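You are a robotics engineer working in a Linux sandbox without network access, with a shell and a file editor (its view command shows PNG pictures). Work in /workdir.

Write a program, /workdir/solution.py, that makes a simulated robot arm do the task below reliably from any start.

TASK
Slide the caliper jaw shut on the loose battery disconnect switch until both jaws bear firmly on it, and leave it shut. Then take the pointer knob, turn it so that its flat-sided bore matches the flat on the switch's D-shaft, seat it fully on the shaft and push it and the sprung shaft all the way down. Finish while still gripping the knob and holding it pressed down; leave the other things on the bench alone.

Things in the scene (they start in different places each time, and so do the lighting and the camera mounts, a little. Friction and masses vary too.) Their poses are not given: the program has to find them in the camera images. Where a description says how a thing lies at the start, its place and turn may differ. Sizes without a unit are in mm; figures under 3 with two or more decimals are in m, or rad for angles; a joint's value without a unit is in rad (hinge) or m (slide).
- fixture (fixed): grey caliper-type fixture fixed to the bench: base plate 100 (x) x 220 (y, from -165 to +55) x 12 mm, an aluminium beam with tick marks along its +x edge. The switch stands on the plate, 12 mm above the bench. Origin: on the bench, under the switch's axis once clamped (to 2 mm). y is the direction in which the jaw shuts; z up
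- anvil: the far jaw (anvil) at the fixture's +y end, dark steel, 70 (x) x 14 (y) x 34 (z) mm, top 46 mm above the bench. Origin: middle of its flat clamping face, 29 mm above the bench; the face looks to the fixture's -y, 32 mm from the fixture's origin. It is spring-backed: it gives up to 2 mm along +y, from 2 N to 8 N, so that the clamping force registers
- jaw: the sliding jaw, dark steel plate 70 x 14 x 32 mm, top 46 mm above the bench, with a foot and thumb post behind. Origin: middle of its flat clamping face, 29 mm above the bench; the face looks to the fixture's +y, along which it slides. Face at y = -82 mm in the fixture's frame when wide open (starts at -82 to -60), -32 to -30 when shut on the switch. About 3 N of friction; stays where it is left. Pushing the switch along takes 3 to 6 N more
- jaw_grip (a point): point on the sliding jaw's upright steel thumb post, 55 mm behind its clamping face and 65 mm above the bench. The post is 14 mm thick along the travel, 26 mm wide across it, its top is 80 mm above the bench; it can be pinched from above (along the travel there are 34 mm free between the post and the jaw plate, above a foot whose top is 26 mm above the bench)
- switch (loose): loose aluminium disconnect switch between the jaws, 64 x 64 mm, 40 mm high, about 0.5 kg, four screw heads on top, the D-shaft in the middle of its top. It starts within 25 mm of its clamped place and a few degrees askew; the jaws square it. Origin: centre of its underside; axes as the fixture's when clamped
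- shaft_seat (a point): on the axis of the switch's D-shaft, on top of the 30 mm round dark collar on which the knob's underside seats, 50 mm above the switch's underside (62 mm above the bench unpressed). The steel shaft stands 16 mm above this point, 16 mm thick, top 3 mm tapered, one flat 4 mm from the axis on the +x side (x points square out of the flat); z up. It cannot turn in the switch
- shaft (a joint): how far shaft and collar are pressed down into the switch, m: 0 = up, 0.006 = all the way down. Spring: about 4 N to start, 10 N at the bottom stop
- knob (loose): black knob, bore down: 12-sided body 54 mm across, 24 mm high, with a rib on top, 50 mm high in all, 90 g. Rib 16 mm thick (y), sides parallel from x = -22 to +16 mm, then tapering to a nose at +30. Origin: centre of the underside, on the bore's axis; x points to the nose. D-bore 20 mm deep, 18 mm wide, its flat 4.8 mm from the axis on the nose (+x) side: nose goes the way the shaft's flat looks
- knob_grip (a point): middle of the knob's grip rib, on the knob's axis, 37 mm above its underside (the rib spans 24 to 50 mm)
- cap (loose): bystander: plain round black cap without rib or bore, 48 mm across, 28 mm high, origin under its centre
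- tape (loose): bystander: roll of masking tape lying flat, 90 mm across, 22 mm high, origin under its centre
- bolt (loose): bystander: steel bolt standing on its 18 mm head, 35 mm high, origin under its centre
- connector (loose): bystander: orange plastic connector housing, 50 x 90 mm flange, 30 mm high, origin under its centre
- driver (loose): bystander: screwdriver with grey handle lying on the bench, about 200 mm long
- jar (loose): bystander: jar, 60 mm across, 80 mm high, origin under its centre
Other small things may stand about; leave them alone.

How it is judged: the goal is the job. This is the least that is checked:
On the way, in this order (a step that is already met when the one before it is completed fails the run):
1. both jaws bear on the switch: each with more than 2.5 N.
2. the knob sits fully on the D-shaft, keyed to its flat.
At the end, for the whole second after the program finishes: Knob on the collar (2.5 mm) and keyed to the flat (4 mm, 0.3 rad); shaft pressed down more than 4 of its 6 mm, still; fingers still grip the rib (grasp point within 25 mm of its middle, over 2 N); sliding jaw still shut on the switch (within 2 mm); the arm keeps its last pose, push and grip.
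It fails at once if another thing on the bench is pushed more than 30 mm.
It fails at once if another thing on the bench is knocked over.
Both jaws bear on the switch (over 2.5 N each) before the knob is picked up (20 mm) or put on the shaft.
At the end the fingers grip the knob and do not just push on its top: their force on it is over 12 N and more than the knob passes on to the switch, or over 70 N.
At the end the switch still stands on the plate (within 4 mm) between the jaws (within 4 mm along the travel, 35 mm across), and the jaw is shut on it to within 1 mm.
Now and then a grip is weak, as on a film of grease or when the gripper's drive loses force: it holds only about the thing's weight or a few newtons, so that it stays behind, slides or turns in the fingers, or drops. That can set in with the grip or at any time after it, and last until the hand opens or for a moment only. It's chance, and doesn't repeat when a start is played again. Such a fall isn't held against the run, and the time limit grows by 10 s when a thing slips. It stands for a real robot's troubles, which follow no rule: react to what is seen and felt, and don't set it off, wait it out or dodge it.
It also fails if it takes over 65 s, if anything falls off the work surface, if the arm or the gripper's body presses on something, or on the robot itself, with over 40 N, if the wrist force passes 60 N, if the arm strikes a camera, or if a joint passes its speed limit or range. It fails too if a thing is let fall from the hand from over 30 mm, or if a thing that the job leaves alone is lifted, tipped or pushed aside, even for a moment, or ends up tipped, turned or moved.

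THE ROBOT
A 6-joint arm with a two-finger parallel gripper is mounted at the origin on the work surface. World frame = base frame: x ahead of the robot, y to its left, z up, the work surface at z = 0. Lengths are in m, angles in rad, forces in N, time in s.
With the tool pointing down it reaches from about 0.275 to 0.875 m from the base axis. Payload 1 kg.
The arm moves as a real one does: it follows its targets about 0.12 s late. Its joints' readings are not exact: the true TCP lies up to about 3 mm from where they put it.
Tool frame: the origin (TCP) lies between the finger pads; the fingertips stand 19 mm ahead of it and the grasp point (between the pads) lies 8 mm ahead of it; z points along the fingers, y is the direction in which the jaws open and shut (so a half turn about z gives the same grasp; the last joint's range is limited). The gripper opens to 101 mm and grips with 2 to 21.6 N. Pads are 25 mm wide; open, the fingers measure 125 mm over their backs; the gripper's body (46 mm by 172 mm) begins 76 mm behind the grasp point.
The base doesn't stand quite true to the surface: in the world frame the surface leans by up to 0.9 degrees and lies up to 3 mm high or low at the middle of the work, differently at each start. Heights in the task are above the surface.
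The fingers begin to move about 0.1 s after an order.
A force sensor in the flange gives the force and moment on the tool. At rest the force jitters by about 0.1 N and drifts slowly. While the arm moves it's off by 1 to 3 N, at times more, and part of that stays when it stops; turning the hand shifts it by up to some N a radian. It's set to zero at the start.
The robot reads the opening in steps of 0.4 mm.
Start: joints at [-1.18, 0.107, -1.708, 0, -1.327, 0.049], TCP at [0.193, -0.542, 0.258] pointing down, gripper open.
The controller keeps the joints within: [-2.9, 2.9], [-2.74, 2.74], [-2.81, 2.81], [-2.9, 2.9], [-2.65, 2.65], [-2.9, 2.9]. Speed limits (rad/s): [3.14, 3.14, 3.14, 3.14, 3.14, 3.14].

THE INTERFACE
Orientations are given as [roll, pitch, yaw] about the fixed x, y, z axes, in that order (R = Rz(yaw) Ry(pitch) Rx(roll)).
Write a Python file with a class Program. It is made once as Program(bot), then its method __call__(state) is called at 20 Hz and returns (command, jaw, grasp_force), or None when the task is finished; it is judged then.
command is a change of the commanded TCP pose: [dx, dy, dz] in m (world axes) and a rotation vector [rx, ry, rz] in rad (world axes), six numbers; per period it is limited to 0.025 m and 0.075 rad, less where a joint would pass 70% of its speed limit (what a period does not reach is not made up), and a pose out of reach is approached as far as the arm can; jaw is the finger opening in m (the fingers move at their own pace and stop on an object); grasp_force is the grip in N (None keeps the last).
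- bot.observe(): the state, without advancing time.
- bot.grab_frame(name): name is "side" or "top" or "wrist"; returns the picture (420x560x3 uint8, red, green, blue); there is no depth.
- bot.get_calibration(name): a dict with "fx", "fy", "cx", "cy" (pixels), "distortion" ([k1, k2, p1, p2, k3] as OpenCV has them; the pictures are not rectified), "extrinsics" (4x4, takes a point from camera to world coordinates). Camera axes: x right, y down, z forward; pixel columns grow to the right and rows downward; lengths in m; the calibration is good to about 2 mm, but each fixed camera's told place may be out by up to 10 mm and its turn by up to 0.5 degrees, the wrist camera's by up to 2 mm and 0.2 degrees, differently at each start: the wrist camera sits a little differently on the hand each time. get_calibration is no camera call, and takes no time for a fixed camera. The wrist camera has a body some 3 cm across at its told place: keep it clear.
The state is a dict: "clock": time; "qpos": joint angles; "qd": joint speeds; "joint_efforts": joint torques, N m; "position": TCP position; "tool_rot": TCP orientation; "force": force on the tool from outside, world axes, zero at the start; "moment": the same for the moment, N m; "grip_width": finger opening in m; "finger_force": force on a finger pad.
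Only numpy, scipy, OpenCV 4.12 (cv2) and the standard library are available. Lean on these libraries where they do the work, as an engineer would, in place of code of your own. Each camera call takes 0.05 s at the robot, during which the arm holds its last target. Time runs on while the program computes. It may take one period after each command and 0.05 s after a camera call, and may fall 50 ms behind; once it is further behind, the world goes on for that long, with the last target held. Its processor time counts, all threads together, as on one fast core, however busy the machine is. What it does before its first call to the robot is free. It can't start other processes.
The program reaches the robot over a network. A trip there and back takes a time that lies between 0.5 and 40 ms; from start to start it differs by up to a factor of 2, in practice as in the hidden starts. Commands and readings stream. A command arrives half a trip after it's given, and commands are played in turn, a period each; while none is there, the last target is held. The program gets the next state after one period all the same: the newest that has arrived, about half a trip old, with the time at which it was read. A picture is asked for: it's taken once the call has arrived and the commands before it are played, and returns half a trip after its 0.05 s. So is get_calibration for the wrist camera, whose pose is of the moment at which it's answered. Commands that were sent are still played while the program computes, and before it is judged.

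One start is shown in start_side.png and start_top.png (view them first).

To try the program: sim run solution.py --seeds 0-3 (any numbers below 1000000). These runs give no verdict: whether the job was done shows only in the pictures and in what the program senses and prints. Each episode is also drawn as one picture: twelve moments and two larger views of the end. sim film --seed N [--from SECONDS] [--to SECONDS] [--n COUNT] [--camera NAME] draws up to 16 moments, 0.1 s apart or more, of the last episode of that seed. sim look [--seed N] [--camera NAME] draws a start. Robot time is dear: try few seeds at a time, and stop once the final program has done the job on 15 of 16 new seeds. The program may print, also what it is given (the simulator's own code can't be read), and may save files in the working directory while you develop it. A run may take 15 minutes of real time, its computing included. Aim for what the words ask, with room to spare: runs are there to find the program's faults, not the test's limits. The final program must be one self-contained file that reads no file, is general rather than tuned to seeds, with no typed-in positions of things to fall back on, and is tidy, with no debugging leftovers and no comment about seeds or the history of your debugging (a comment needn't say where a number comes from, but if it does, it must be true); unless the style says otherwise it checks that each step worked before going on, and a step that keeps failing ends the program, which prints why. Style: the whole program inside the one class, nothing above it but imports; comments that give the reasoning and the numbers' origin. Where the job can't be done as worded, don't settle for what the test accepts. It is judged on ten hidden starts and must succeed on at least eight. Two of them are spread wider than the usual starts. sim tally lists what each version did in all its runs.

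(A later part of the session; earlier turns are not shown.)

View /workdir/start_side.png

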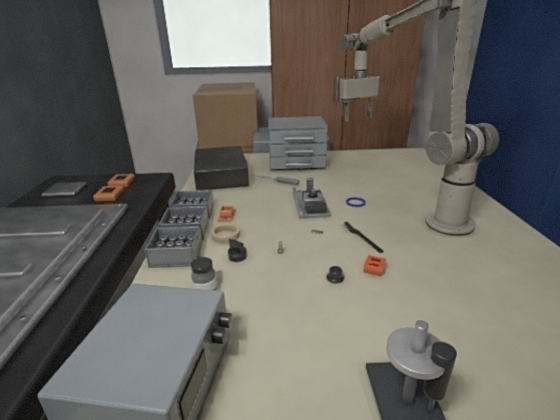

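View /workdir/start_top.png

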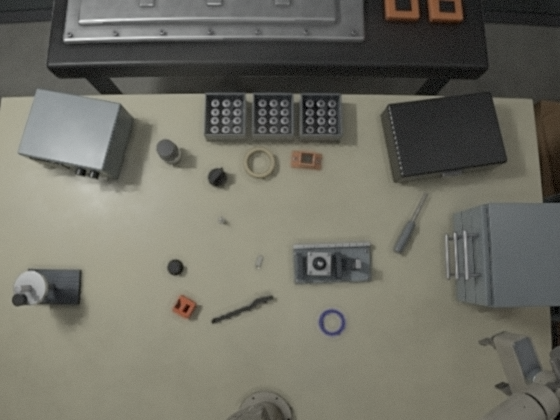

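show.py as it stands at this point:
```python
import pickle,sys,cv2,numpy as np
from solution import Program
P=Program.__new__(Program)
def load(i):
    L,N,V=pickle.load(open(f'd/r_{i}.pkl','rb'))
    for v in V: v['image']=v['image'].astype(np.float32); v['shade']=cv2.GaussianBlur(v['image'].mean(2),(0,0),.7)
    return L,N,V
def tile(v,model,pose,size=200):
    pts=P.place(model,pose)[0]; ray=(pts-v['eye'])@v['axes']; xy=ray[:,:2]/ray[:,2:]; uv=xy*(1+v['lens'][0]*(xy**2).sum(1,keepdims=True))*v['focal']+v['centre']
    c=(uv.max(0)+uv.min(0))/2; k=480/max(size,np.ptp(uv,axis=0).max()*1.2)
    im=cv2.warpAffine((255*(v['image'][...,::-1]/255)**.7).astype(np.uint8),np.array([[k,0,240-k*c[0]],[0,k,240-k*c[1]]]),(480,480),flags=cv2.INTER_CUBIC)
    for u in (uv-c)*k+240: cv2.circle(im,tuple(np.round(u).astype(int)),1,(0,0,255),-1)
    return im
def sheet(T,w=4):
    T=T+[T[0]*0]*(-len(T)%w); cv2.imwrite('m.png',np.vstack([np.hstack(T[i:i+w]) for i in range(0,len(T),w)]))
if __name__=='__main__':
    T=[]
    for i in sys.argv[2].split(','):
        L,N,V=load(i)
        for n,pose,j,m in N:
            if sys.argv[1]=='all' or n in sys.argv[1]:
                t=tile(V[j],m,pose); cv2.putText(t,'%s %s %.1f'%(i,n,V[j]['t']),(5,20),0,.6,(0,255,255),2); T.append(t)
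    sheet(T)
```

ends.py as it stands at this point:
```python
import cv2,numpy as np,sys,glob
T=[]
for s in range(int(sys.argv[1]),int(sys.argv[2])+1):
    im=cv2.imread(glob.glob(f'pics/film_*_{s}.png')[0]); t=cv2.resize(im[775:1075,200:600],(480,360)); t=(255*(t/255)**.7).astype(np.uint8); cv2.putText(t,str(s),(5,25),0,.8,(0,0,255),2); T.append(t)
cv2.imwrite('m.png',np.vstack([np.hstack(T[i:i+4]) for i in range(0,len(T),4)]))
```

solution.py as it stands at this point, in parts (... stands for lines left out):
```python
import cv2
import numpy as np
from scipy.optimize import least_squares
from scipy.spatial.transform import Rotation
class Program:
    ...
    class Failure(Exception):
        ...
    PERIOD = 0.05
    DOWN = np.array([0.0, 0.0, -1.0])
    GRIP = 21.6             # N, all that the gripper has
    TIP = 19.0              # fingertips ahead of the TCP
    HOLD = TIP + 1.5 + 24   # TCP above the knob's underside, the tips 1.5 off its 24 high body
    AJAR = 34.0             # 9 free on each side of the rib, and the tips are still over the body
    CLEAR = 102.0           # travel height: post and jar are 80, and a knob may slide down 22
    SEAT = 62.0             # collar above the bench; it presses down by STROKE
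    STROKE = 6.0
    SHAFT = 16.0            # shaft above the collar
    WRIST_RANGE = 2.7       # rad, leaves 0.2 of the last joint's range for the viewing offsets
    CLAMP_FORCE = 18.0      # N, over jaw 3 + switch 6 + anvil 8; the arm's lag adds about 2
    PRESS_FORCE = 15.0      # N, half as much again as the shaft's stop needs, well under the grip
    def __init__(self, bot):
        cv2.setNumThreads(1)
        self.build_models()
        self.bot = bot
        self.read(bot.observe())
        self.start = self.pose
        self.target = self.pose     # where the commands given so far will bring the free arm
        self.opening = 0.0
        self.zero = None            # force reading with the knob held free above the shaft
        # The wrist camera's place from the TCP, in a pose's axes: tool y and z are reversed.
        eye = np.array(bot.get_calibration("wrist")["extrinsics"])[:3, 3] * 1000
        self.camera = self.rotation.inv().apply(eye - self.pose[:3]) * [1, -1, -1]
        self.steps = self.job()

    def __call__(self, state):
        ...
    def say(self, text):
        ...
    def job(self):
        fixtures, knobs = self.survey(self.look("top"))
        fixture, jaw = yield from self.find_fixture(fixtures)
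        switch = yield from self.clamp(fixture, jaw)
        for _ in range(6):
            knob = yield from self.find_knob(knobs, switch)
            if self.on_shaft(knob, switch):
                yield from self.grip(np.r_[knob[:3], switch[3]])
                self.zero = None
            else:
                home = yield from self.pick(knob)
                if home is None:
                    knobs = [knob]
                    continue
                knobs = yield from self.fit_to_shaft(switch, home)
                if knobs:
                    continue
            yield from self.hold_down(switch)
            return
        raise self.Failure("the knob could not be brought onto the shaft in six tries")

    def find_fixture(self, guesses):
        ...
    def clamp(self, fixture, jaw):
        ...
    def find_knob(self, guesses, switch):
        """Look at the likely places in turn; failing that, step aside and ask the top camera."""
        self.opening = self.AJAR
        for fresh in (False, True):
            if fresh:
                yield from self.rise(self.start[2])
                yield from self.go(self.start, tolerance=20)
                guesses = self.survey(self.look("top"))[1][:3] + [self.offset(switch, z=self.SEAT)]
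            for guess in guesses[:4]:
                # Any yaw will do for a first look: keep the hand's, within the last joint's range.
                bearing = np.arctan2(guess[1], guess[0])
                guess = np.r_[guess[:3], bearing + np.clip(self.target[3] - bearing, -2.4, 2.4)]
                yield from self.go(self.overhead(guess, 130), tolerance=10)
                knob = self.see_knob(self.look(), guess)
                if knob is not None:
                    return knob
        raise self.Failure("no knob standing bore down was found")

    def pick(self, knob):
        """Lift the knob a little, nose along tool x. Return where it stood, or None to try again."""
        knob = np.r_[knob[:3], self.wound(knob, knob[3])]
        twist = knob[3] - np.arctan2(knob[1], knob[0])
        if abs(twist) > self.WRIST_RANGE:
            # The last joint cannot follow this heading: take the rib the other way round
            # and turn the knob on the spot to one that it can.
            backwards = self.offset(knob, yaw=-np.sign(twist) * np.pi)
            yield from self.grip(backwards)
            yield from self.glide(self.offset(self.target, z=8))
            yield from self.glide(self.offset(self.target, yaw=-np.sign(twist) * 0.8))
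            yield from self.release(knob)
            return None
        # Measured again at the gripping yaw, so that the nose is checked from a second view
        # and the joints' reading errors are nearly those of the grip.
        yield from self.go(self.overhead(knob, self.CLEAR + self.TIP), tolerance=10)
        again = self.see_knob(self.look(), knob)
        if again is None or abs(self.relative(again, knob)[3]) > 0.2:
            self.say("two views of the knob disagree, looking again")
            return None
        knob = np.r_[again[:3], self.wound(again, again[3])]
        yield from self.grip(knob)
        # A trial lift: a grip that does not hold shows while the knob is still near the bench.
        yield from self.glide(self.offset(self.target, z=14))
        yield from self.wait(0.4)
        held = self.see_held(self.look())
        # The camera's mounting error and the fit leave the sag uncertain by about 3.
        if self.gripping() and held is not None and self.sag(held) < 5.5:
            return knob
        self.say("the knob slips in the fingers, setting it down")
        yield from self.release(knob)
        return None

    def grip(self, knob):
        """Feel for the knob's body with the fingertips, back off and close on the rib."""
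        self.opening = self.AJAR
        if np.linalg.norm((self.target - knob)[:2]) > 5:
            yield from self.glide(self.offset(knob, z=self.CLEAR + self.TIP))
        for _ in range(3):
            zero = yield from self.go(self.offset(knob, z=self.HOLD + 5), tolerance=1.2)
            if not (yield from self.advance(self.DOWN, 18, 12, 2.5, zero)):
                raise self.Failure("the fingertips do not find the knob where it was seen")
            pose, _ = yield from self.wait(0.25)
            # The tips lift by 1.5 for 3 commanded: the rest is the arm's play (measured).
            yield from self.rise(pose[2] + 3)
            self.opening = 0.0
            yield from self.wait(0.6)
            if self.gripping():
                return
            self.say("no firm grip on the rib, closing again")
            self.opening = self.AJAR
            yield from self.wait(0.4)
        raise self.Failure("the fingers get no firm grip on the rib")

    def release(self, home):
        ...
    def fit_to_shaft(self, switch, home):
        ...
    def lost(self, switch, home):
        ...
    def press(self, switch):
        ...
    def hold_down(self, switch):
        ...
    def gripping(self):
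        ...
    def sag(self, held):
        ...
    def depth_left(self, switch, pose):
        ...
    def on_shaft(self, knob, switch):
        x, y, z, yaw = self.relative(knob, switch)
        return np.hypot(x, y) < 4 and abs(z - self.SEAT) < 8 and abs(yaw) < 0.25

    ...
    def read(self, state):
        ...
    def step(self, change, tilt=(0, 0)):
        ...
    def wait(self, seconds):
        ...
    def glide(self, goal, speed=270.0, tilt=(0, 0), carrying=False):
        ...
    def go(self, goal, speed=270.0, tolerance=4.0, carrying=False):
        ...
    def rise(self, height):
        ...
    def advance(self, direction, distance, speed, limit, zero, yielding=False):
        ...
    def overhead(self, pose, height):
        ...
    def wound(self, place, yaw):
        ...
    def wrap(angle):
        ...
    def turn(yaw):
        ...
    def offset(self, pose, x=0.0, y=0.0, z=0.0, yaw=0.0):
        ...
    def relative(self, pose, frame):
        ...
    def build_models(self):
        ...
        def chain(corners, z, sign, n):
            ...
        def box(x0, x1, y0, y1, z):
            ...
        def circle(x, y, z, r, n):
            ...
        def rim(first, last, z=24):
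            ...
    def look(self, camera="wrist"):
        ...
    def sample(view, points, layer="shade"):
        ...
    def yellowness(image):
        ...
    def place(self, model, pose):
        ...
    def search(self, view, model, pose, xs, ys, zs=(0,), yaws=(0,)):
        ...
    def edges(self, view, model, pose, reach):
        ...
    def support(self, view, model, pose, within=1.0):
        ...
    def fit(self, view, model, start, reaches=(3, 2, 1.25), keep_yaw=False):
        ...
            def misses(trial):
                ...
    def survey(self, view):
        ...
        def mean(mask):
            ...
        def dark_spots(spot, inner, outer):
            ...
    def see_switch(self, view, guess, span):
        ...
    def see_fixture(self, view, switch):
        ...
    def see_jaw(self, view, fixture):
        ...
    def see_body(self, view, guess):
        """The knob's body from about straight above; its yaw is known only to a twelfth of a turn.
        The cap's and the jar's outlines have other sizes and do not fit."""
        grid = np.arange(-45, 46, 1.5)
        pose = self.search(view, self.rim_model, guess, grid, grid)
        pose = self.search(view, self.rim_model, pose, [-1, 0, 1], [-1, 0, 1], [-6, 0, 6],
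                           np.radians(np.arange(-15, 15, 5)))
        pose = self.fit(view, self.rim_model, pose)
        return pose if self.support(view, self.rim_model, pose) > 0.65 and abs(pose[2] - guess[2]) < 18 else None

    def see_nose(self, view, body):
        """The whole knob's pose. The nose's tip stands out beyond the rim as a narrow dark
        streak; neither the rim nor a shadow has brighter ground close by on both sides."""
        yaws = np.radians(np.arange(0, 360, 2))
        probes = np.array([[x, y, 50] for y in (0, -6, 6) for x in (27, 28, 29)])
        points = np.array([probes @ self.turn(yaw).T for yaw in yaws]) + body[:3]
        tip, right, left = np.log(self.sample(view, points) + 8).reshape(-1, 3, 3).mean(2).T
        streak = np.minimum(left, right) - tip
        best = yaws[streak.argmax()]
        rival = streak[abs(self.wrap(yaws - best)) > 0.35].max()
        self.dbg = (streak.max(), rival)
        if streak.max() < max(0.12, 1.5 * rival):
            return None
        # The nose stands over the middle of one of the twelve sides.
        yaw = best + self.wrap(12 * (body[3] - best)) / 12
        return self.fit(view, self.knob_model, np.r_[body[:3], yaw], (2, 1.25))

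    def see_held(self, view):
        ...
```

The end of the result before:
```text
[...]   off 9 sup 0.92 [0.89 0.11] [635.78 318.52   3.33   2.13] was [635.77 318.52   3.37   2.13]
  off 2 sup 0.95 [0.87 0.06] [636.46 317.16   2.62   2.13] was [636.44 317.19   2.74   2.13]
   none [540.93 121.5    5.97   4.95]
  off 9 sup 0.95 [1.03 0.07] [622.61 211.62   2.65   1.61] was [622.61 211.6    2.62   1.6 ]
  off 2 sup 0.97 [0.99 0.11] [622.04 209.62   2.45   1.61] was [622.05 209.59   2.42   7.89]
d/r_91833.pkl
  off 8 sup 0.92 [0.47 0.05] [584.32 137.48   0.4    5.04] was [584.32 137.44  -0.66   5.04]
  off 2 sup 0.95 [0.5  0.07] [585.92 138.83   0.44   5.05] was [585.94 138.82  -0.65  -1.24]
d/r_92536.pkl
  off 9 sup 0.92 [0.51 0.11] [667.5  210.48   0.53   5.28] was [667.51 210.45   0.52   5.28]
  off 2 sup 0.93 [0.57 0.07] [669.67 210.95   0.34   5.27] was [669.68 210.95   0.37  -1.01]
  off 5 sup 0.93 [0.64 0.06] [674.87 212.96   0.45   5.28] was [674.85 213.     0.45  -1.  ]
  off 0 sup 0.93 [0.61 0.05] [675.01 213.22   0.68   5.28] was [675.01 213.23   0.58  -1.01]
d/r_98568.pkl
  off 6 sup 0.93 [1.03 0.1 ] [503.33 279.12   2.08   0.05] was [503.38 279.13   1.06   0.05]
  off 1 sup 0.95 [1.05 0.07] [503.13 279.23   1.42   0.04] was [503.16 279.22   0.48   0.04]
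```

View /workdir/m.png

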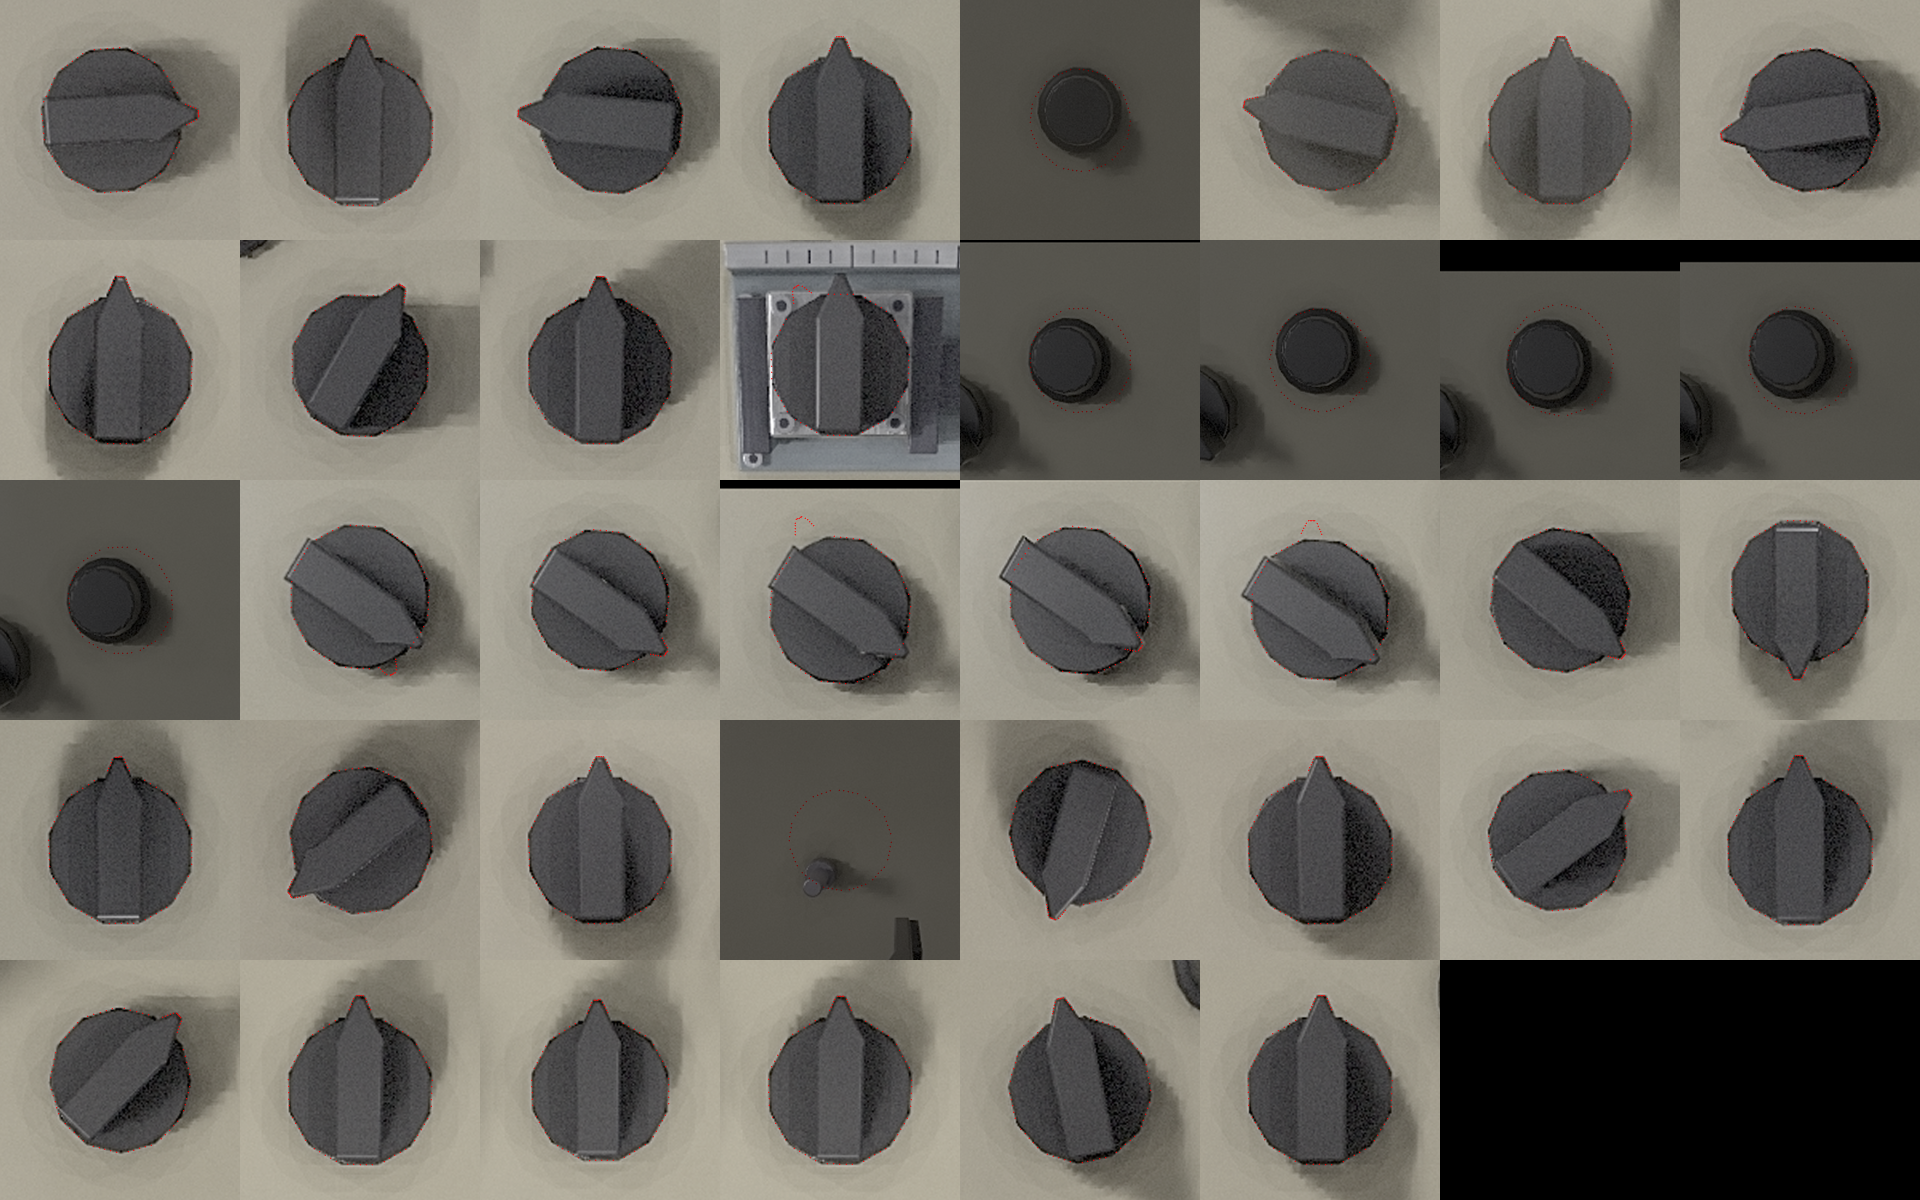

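```bash
cd /workdir; python3 - <<'E'
s=open('/workdir/solution.py').read()
def rep(a,b):
    global s
    assert s.count(a)==1,a
    s=s.replace(a,b)
rep("        self.dbg = (streak.max(), rival)\n","")
rep("""                guess = np.r_[guess[:3], bearing + np.clip(self.target[3] - bearing, -2.4, 2.4)]
                yield from self.go(self.overhead(guess, 130), tolerance=10)
                knob = self.see_knob(self.look(), guess)
                if knob is not None:
                    return knob
        raise self.Failure("no knob standing bore down was found")
""","""                yaw = bearing + np.clip(self.target[3] - bearing, -2.4, 2.4)
                knob = yield from self.view_knob(guess, yaw, switch)
                if knob is not None:
                    return knob
        raise self.Failure("no knob standing bore down was found")

    def view_knob(self, place, yaw, switch):
        \"\"\"Bring the camera straight above the knob and return its pose, or None if it is not there.\"\"\"
        for _ in range(3):
            yield from self.go(self.overhead(np.r_[place[:3], yaw], self.CLEAR + self.TIP + 5), tolerance=10)
            view = self.look()
            place = self.see_body(view, place)
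            if place is None:
                return None
            if self.on_shaft(place, switch):
                return np.r_[place[:3], switch[3]]      # down on the collar it can only be keyed
            # From further aside the nose may sink into the body's outline.
            if np.linalg.norm((place[:3] - view["eye"])[:2]) < 11:
                knob = self.see_nose(view, place)
                if knob is not None:
                    return knob
        return None
""")
a=s.index("    def pick("); b=s.index("        # A trial lift")
s=s[:a]+'''    def pick(self, knob, switch):
        """Lift the knob a little, nose along tool x. Return where it stood, or None to try again."""
        yaw = self.wound(knob, knob[3])
        twist = yaw - np.arctan2(knob[1], knob[0])
        backwards = abs(twist) > self.WRIST_RANGE
        if backwards:
            yaw -= np.sign(twist) * np.pi
        # Measured again at the gripping yaw, so that the nose is checked from a second view
        # and the joints' reading errors are nearly those of the grip.
        again = yield from self.view_knob(knob, yaw, switch)
        if again is None or abs(self.relative(again, knob)[3]) > 0.2:
            self.say("two views of the knob disagree, looking again")
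            return None
        knob = np.r_[again[:3], yaw + self.relative(again, knob)[3]]
        yield from self.grip(knob)
        if backwards:
            # The last joint cannot follow this heading, so the rib is held the other way round:
            # turn the knob on the spot to a heading that it can.
            yield from self.glide(self.offset(self.target, z=8))
            yield from self.glide(self.offset(self.target, yaw=-np.sign(twist) * 0.8))
            yield from self.release(knob)
            return None
'''+s[b:]
rep("self.pick(knob)","self.pick(knob, switch)")
rep("self.grip(np.r_[knob[:3], switch[3]])","self.grip(knob)")
rep("""        x, y, z, yaw = self.relative(knob, switch)
        return np.hypot(x, y) < 4 and abs(z - self.SEAT) < 8 and abs(yaw) < 0.25
""","""        x, y, z, _ = self.relative(knob, switch)
        return np.hypot(x, y) < 6 and abs(z - self.SEAT) < 8
""")
rep("""            self.opening = 0.0
            yield from self.wait(0.6)
            if self.gripping():
                return
""","""            self.opening = 0.0
            # The fingers are shut in 0.4 s; squaring the knob on the bench can take longer.
            yield from self.wait(0.5)
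            for _ in range(8):
                yield from self.wait(0.1)
                if self.gripping():
                    return
""")
open('/workdir/solution.py','w').write(s)
E
(cat solution.py; echo "VERB=0"; cat wrap.txt) > dev.py; sim run dev.py --seeds 109; python3 -c "
from show import *
np.set_printoptions(precision=1,suppress=True,linewidth=200)
L,N,V=load('72805');k=0
for i,(st,t,p) in enumerate(L):
    if st['clock']>14 and (.005<st['grip_width']<.033):
        k+=1
        if k<32: print(round(st['clock'],2),(p-t)[:3],st['force'],round(st['grip_width']*1000,1),round(st['finger_force'],1))
print(np.array([s['finger_force'] for s,_,_ in L[-240::3]]))
"
```

```text
seed 109: ran (44.59 s, 1.26 s of it while the program computed)
  peaks (forces smoothed over 0.04 s; joint_speed as a share of its limit): {'wrist_N': 21.38, 'joint_speed': 0.54}
  printed:
    43.3 s: done: the switch is clamped, the knob is on its shaft and held down
    id 72805
seed 109 drawn, picture: /workdir/pics/film_36_109.png
1 run
20.33 [-1.5 -0.7 -2.8] [ 2.  -1.2 -0.1] 32.4 0.0
20.38 [-1.5 -0.8 -2.6] [ 1.9 -1.5 -0.1] 27.2 0.0
20.43 [-1.4 -0.8 -2.2] [ 1.6 -1.5 -0.4] 20.6 0.0
20.48 [-1.3 -0.7 -1.8] [ 2.4 -2.2 -0.4] 15.8 21.4
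20.53 [-1.1 -0.6 -1.7] [ 2.9 -1.5 -0.6] 15.8 21.4
20.58 [-1.3 -0.8 -1.8] [ 2.7 -1.5 -0.6] 15.8 21.4
20.63 [-1.5 -0.7 -1.8] [ 2.  -1.5 -0.6] 15.8 21.4
20.68 [-1.6 -0.8 -1.9] [ 2.4 -1.4 -0.5] 15.8 21.4
20.73 [-1.5 -0.8 -1.7] [ 2.3 -1.3 -0.6] 15.8 21.4
20.78 [-1.4 -0.8 -2.4] [ 2.3 -1.2 -0.9] 15.8 21.4
20.83 [-1.3 -0.6 -4.2] [ 2.1 -1.2 -1.1] 15.8 21.4
20.88 [-1.1 -0.4 -6.3] [ 2.3 -1.  -1.6] 15.8 21.4
20.93 [-1.  -0.5 -7.7] [ 2.2 -1.3 -1.4] 15.8 21.4
20.98 [-1.2 -0.6 -7.3] [ 1.6 -1.3 -1.6] 15.8 21.4
21.03 [-1.2 -0.5 -5.3] [ 1.7 -1.9 -1.6] 15.8 21.4
21.08 [-0.6 -0.2 -2.7] [ 2.3 -1.8 -0.8] 15.8 21.4
21.13 [ 0.4  0.4 -0.4] [ 2.3 -1.7 -0.7] 15.8 21.4
21.18 [1.  0.7 0.9] [ 2.8 -2.  -0.8] 15.8 21.4
21.23 [0.8 0.6 1. ] [ 2.5 -2.  -0.9] 15.8 21.4
21.28 [0.  0.2 0.3] [ 2.2 -2.1 -0.9] 15.8 21.4
21.33 [-0.3 -0.  -0. ] [ 2.2 -1.5 -1.5] 15.8 21.4
21.38 [0.1 0.2 0.4] [ 2.4 -2.1 -2. ] 15.8 21.4
21.43 [0.6 0.5 0.9] [ 2.3 -1.6 -0.8] 15.8 21.4
21.48 [0.5 0.5 0.9] [ 3.  -1.5 -1.5] 15.8 21.4
21.53 [0.  0.1 0.3] [ 2.7 -1.7 -1.6] 15.8 21.4
21.58 [-0.2 -0.   0.1] [ 2.  -1.5 -1.5] 15.8 21.4
21.63 [0.1 0.2 0.4] [ 2.2 -1.2 -1.6] 15.8 21.4
21.68 [0.5 0.5 0.9] [ 2.4 -1.4 -1.3] 15.8 21.4
21.73 [0.5 0.4 0.8] [ 2.9 -0.7 -1.3] 15.8 21.4
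21.78 [0.  0.1 0.3] [ 2.9 -1.2 -0.8] 15.8 21.4
21.83 [-0.2  0.   0.1] [ 2.8 -1.3 -1.3] 15.8 21.4
[ 0.   0.   0.   0.   0.   0.   0.   0.   0.   2.   2.9  2.9  0.4  0.  21.5 21.5 21.5 21.5 21.5 21.5 21.5 21.5 21.5 21.5 21.5 21.5 21.5 21.5 21.5 21.5 21.5 21.5 21.5 21.5 21.5 21.5 21.5 21.5 21.5
 21.5 21.5 21.5 21.5 21.5 21.5 21.5 21.5 21.5 21.5 21.5 21.5 21.5 21.5 21.5 21.5 21.5 21.5 21.5 21.5 21.5 21.5 21.5 21.5 21.5 21.5 21.5 21.5 21.5 21.5 21.5 21.5 21.5 21.5 21.5 21.6 21.6 21.6 21.6
 21.6 21.6]
```

```bash
cd /workdir; python3 - <<'E'
s=open('/workdir/solution.py').read()
a=s.index("        for _ in range(3):\n            zero = yield from self.go(self.offset(knob, z=self.HOLD + 5)"); b=s.index('            self.say("no firm grip')
s=s[:a]+'''        zero = yield from self.go(self.offset(knob, z=self.HOLD + 5), tolerance=1.2)
        if not (yield from self.advance(self.DOWN, 18, 12, 2.5, zero)):
            raise self.Failure("the fingertips do not find the knob where it was seen")
        pose, _ = yield from self.wait(0.25)
        # The tips lift by 1.5 for 3 commanded: the rest is the arm's play (measured).
        yield from self.rise(pose[2] + 3)
        for _ in range(4):
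            self.opening = 0.0
            yield from self.wait(0.6)       # the fingers take about 0.35 s (measured)
            if self.gripping():
                return
'''+s[b:]
s=s.replace("""            self.opening = self.AJAR
            yield from self.wait(0.4)
        raise""","""            self.opening = self.AJAR
            yield from self.wait(0.5)
        raise""")
s=s.replace("The cap's and the jar's outlines have other sizes and do not fit.","The cap and the jar have other sizes, so they fail the fit or its height check.")
open('/workdir/solution.py','w').write(s)
E
grep -n "note\|dbg\|see_knob\|nose_model" solution.py; python3 -m pyflakes solution.py 2>/dev/null; sim run solution.py --seeds 200-207 | grep -v drawn; python3 ends.py 200 207
```

View /workdir/m.png

```text
seed 200: ran (32.71 s, 0.84 s of it while the program computed)
  peaks (forces smoothed over 0.04 s; joint_speed as a share of its limit): {'wrist_N': 20.3, 'joint_speed': 0.47}
  printed:
    31.4 s: done: the switch is clamped, the knob is on its shaft and held down
seed 201: ran (30.5 s, 0.84 s of it while the program computed)
  peaks (forces smoothed over 0.04 s; joint_speed as a share of its limit): {'wrist_N': 19.68, 'joint_speed': 0.46}
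  printed:
    29.2 s: done: the switch is clamped, the knob is on its shaft and held down
seed 202: ran (27.0 s, 0.85 s of it while the program computed)
  peaks (forces smoothed over 0.04 s; joint_speed as a share of its limit): {'wrist_N': 20.05, 'joint_speed': 0.46}
  printed:
    25.7 s: done: the switch is clamped, the knob is on its shaft and held down
seed 203: ran (27.32 s, 0.76 s of it while the program computed)
  peaks (forces smoothed over 0.04 s; joint_speed as a share of its limit): {'wrist_N': 19.9, 'joint_speed': 0.28}
  printed:
    26.0 s: done: the switch is clamped, the knob is on its shaft and held down
seed 204: ran (28.71 s, 0.82 s of it while the program computed)
  peaks (forces smoothed over 0.04 s; joint_speed as a share of its limit): {'wrist_N': 19.07, 'joint_speed': 0.49}
  printed:
    27.4 s: done: the switch is clamped, the knob is on its shaft and held down
seed 205: ran (41.43 s, 0.83 s of it while the program computed)
  peaks (forces smoothed over 0.04 s; joint_speed as a share of its limit): {'wrist_N': 18.84, 'joint_speed': 0.48}
  printed:
    40.1 s: done: the switch is clamped, the knob is on its shaft and held down
seed 206: ran (42.98 s, 1.0 s of it while the program computed)
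  peaks (forces smoothed over 0.04 s; joint_speed as a share of its limit): {'wrist_N': 18.94, 'joint_speed': 0.52}
  printed:
    17.8 s: no firm grip on the rib, closing again
    41.6 s: done: the switch is clamped, the knob is on its shaft and held down
seed 207: ran (30.78 s, 0.91 s of it while the program computed)
  peaks (forces smoothed over 0.04 s; joint_speed as a share of its limit): {'wrist_N': 20.78, 'joint_speed': 0.47}
  printed:
    29.5 s: done: the switch is clamped, the knob is on its shaft and held down
8 run
```

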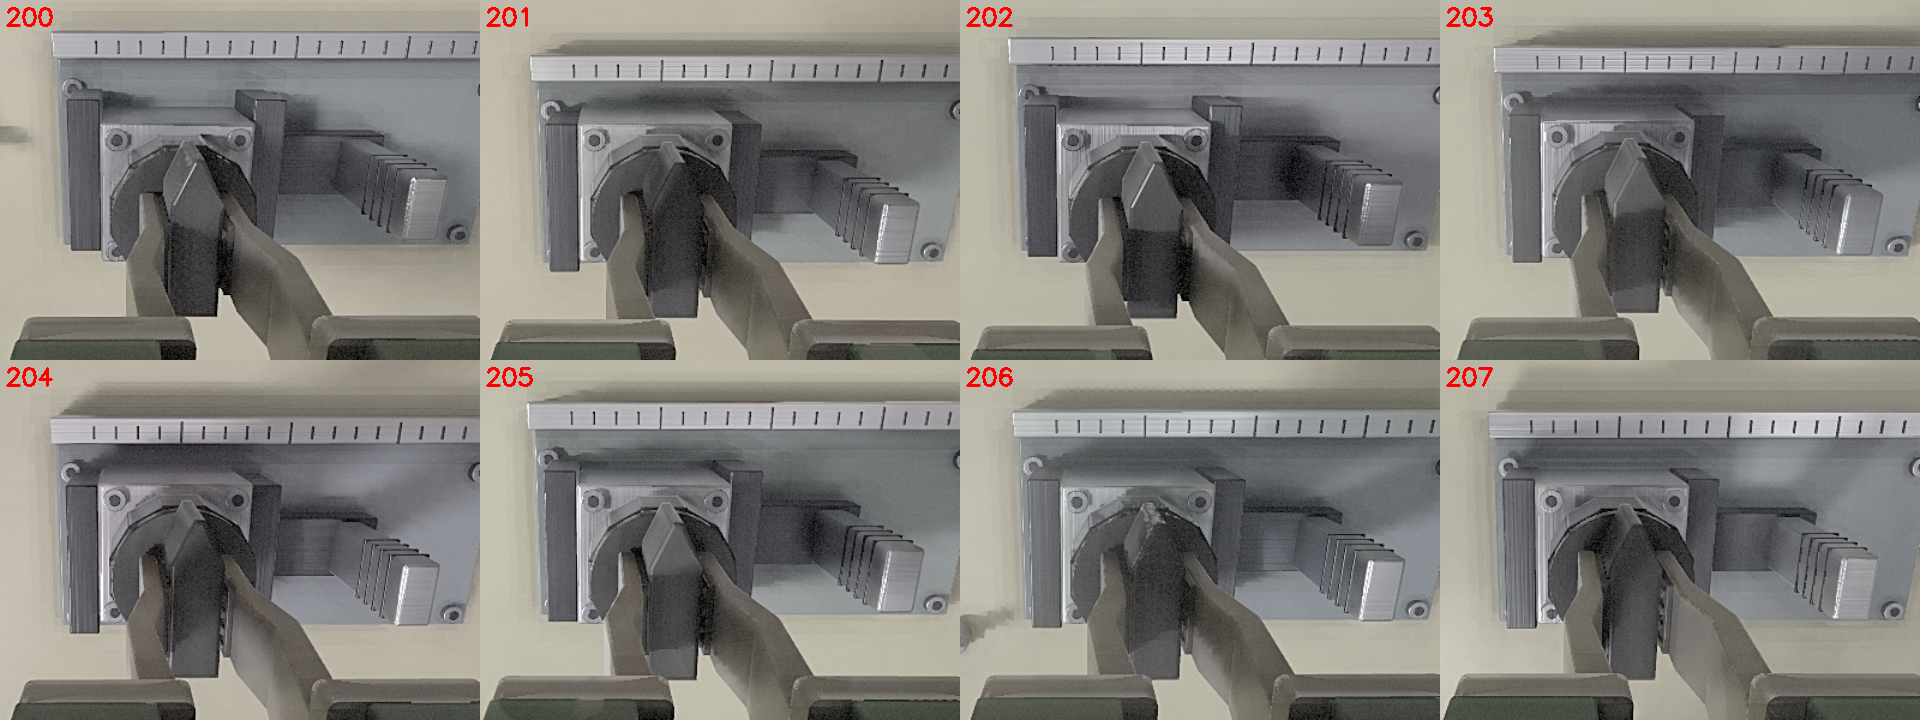

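```bash
cd /workdir; sim run solution.py --seeds 208-215 | grep -v drawn; python3 ends.py 208 215; sim tally | tail -2
```

View /workdir/m.png

```text
seed 208: ran (30.39 s, 0.84 s of it while the program computed)
  peaks (forces smoothed over 0.04 s; joint_speed as a share of its limit): {'wrist_N': 19.12, 'joint_speed': 0.55}
  printed:
    29.1 s: done: the switch is clamped, the knob is on its shaft and held down
seed 209: ran (47.04 s, 1.03 s of it while the program computed)
  peaks (forces smoothed over 0.04 s; joint_speed as a share of its limit): {'wrist_N': 20.31, 'joint_speed': 0.91}
  printed:
    45.7 s: done: the switch is clamped, the knob is on its shaft and held down
seed 210: ran (36.8 s, 0.94 s of it while the program computed)
  peaks (forces smoothed over 0.04 s; joint_speed as a share of its limit): {'wrist_N': 20.3, 'joint_speed': 0.56}
  printed:
    29.5 s: the grip is weak or has slid, gripping again on the shaft
    35.5 s: done: the switch is clamped, the knob is on its shaft and held down
seed 211: ran (31.0 s, 0.97 s of it while the program computed)
  peaks (forces smoothed over 0.04 s; joint_speed as a share of its limit): {'wrist_N': 19.35, 'joint_speed': 0.49}
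  printed:
    29.7 s: done: the switch is clamped, the knob is on its shaft and held down
seed 212: ran (41.44 s, 0.88 s of it while the program computed)
  peaks (forces smoothed over 0.04 s; joint_speed as a share of its limit): {'wrist_N': 20.36, 'joint_speed': 0.51}
  printed:
    40.1 s: done: the switch is clamped, the knob is on its shaft and held down
seed 213: ran (33.47 s, 0.82 s of it while the program computed)
  peaks (forces smoothed over 0.04 s; joint_speed as a share of its limit): {'wrist_N': 19.34, 'joint_speed': 0.46}
  printed:
    32.1 s: done: the switch is clamped, the knob is on its shaft and held down
seed 214: ran (41.9 s, 0.74 s of it while the program computed)
  peaks (forces smoothed over 0.04 s; joint_speed as a share of its limit): {'wrist_N': 20.93, 'joint_speed': 0.52}
  printed:
    40.6 s: done: the switch is clamped, the knob is on its shaft and held down
seed 215: ran (30.08 s, 1.03 s of it while the program computed)
  peaks (forces smoothed over 0.04 s; joint_speed as a share of its limit): {'wrist_N': 22.11, 'joint_speed': 0.65}
  printed:
    28.8 s: done: the switch is clamped, the knob is on its shaft and held down
8 run
version 15, dev.py: 1 runs, on seeds 109; peak wrist force 21 N, highest fall 0 mm, largest shift of a thing to be left alone 0 mm
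version 16, solution.py as it stands: 16 runs, on seeds 200-215; peak wrist force 22 N, highest fall 0 mm, largest shift of a thing to be left alone 0 mm
```

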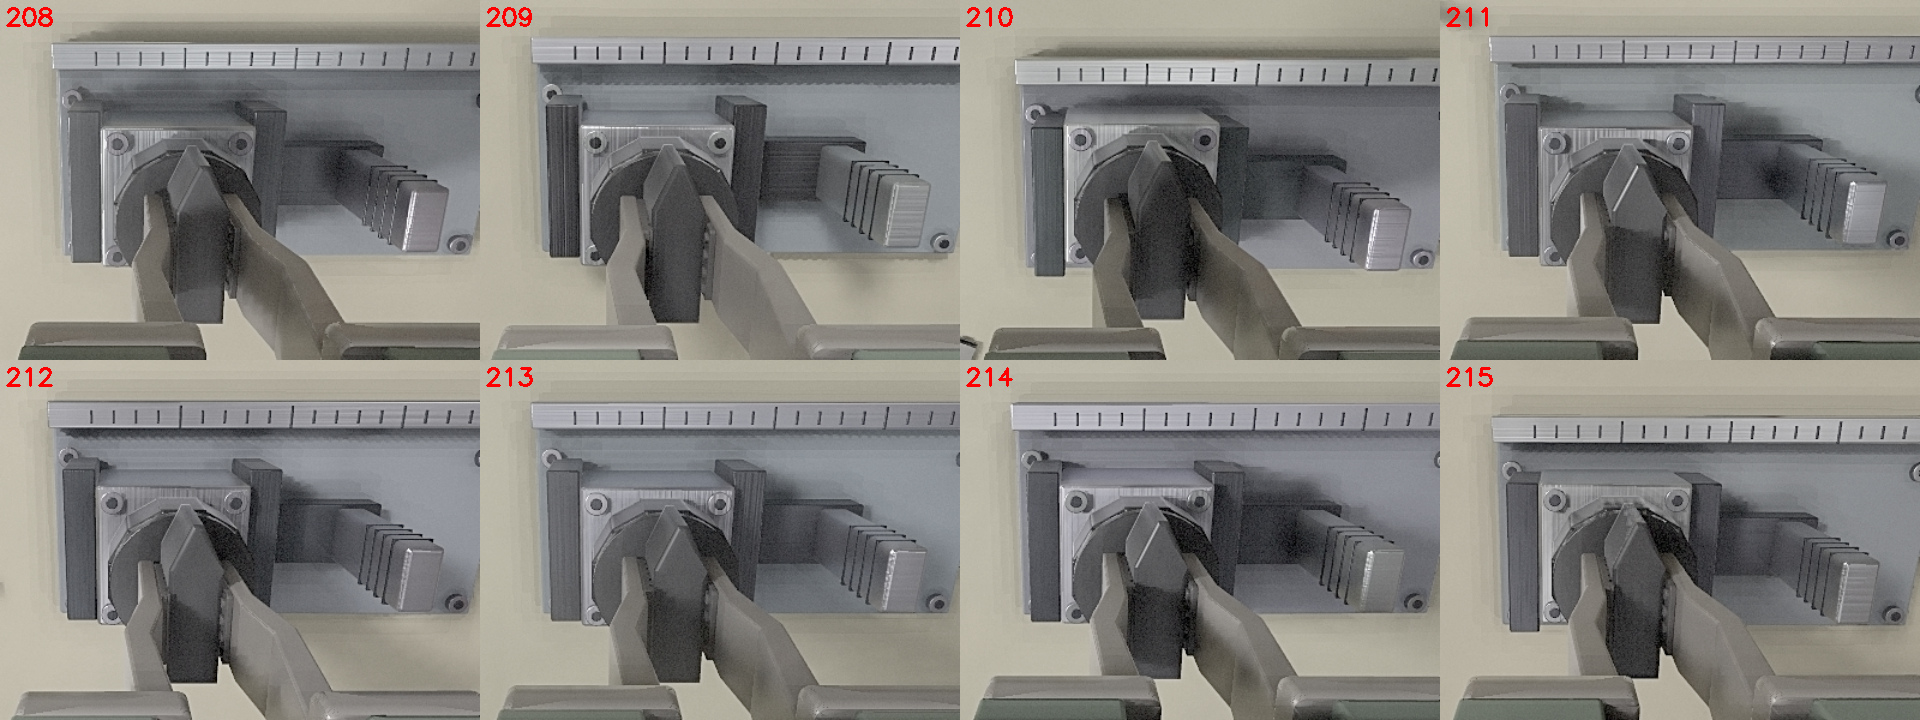

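```bash
cd /workdir; sim film --seed 209 --from 10 --to 40 --n 16 --camera top
```

View /workdir/pics/part_5_209.png

```text
picture: /workdir/pics/part_5_209.png
```

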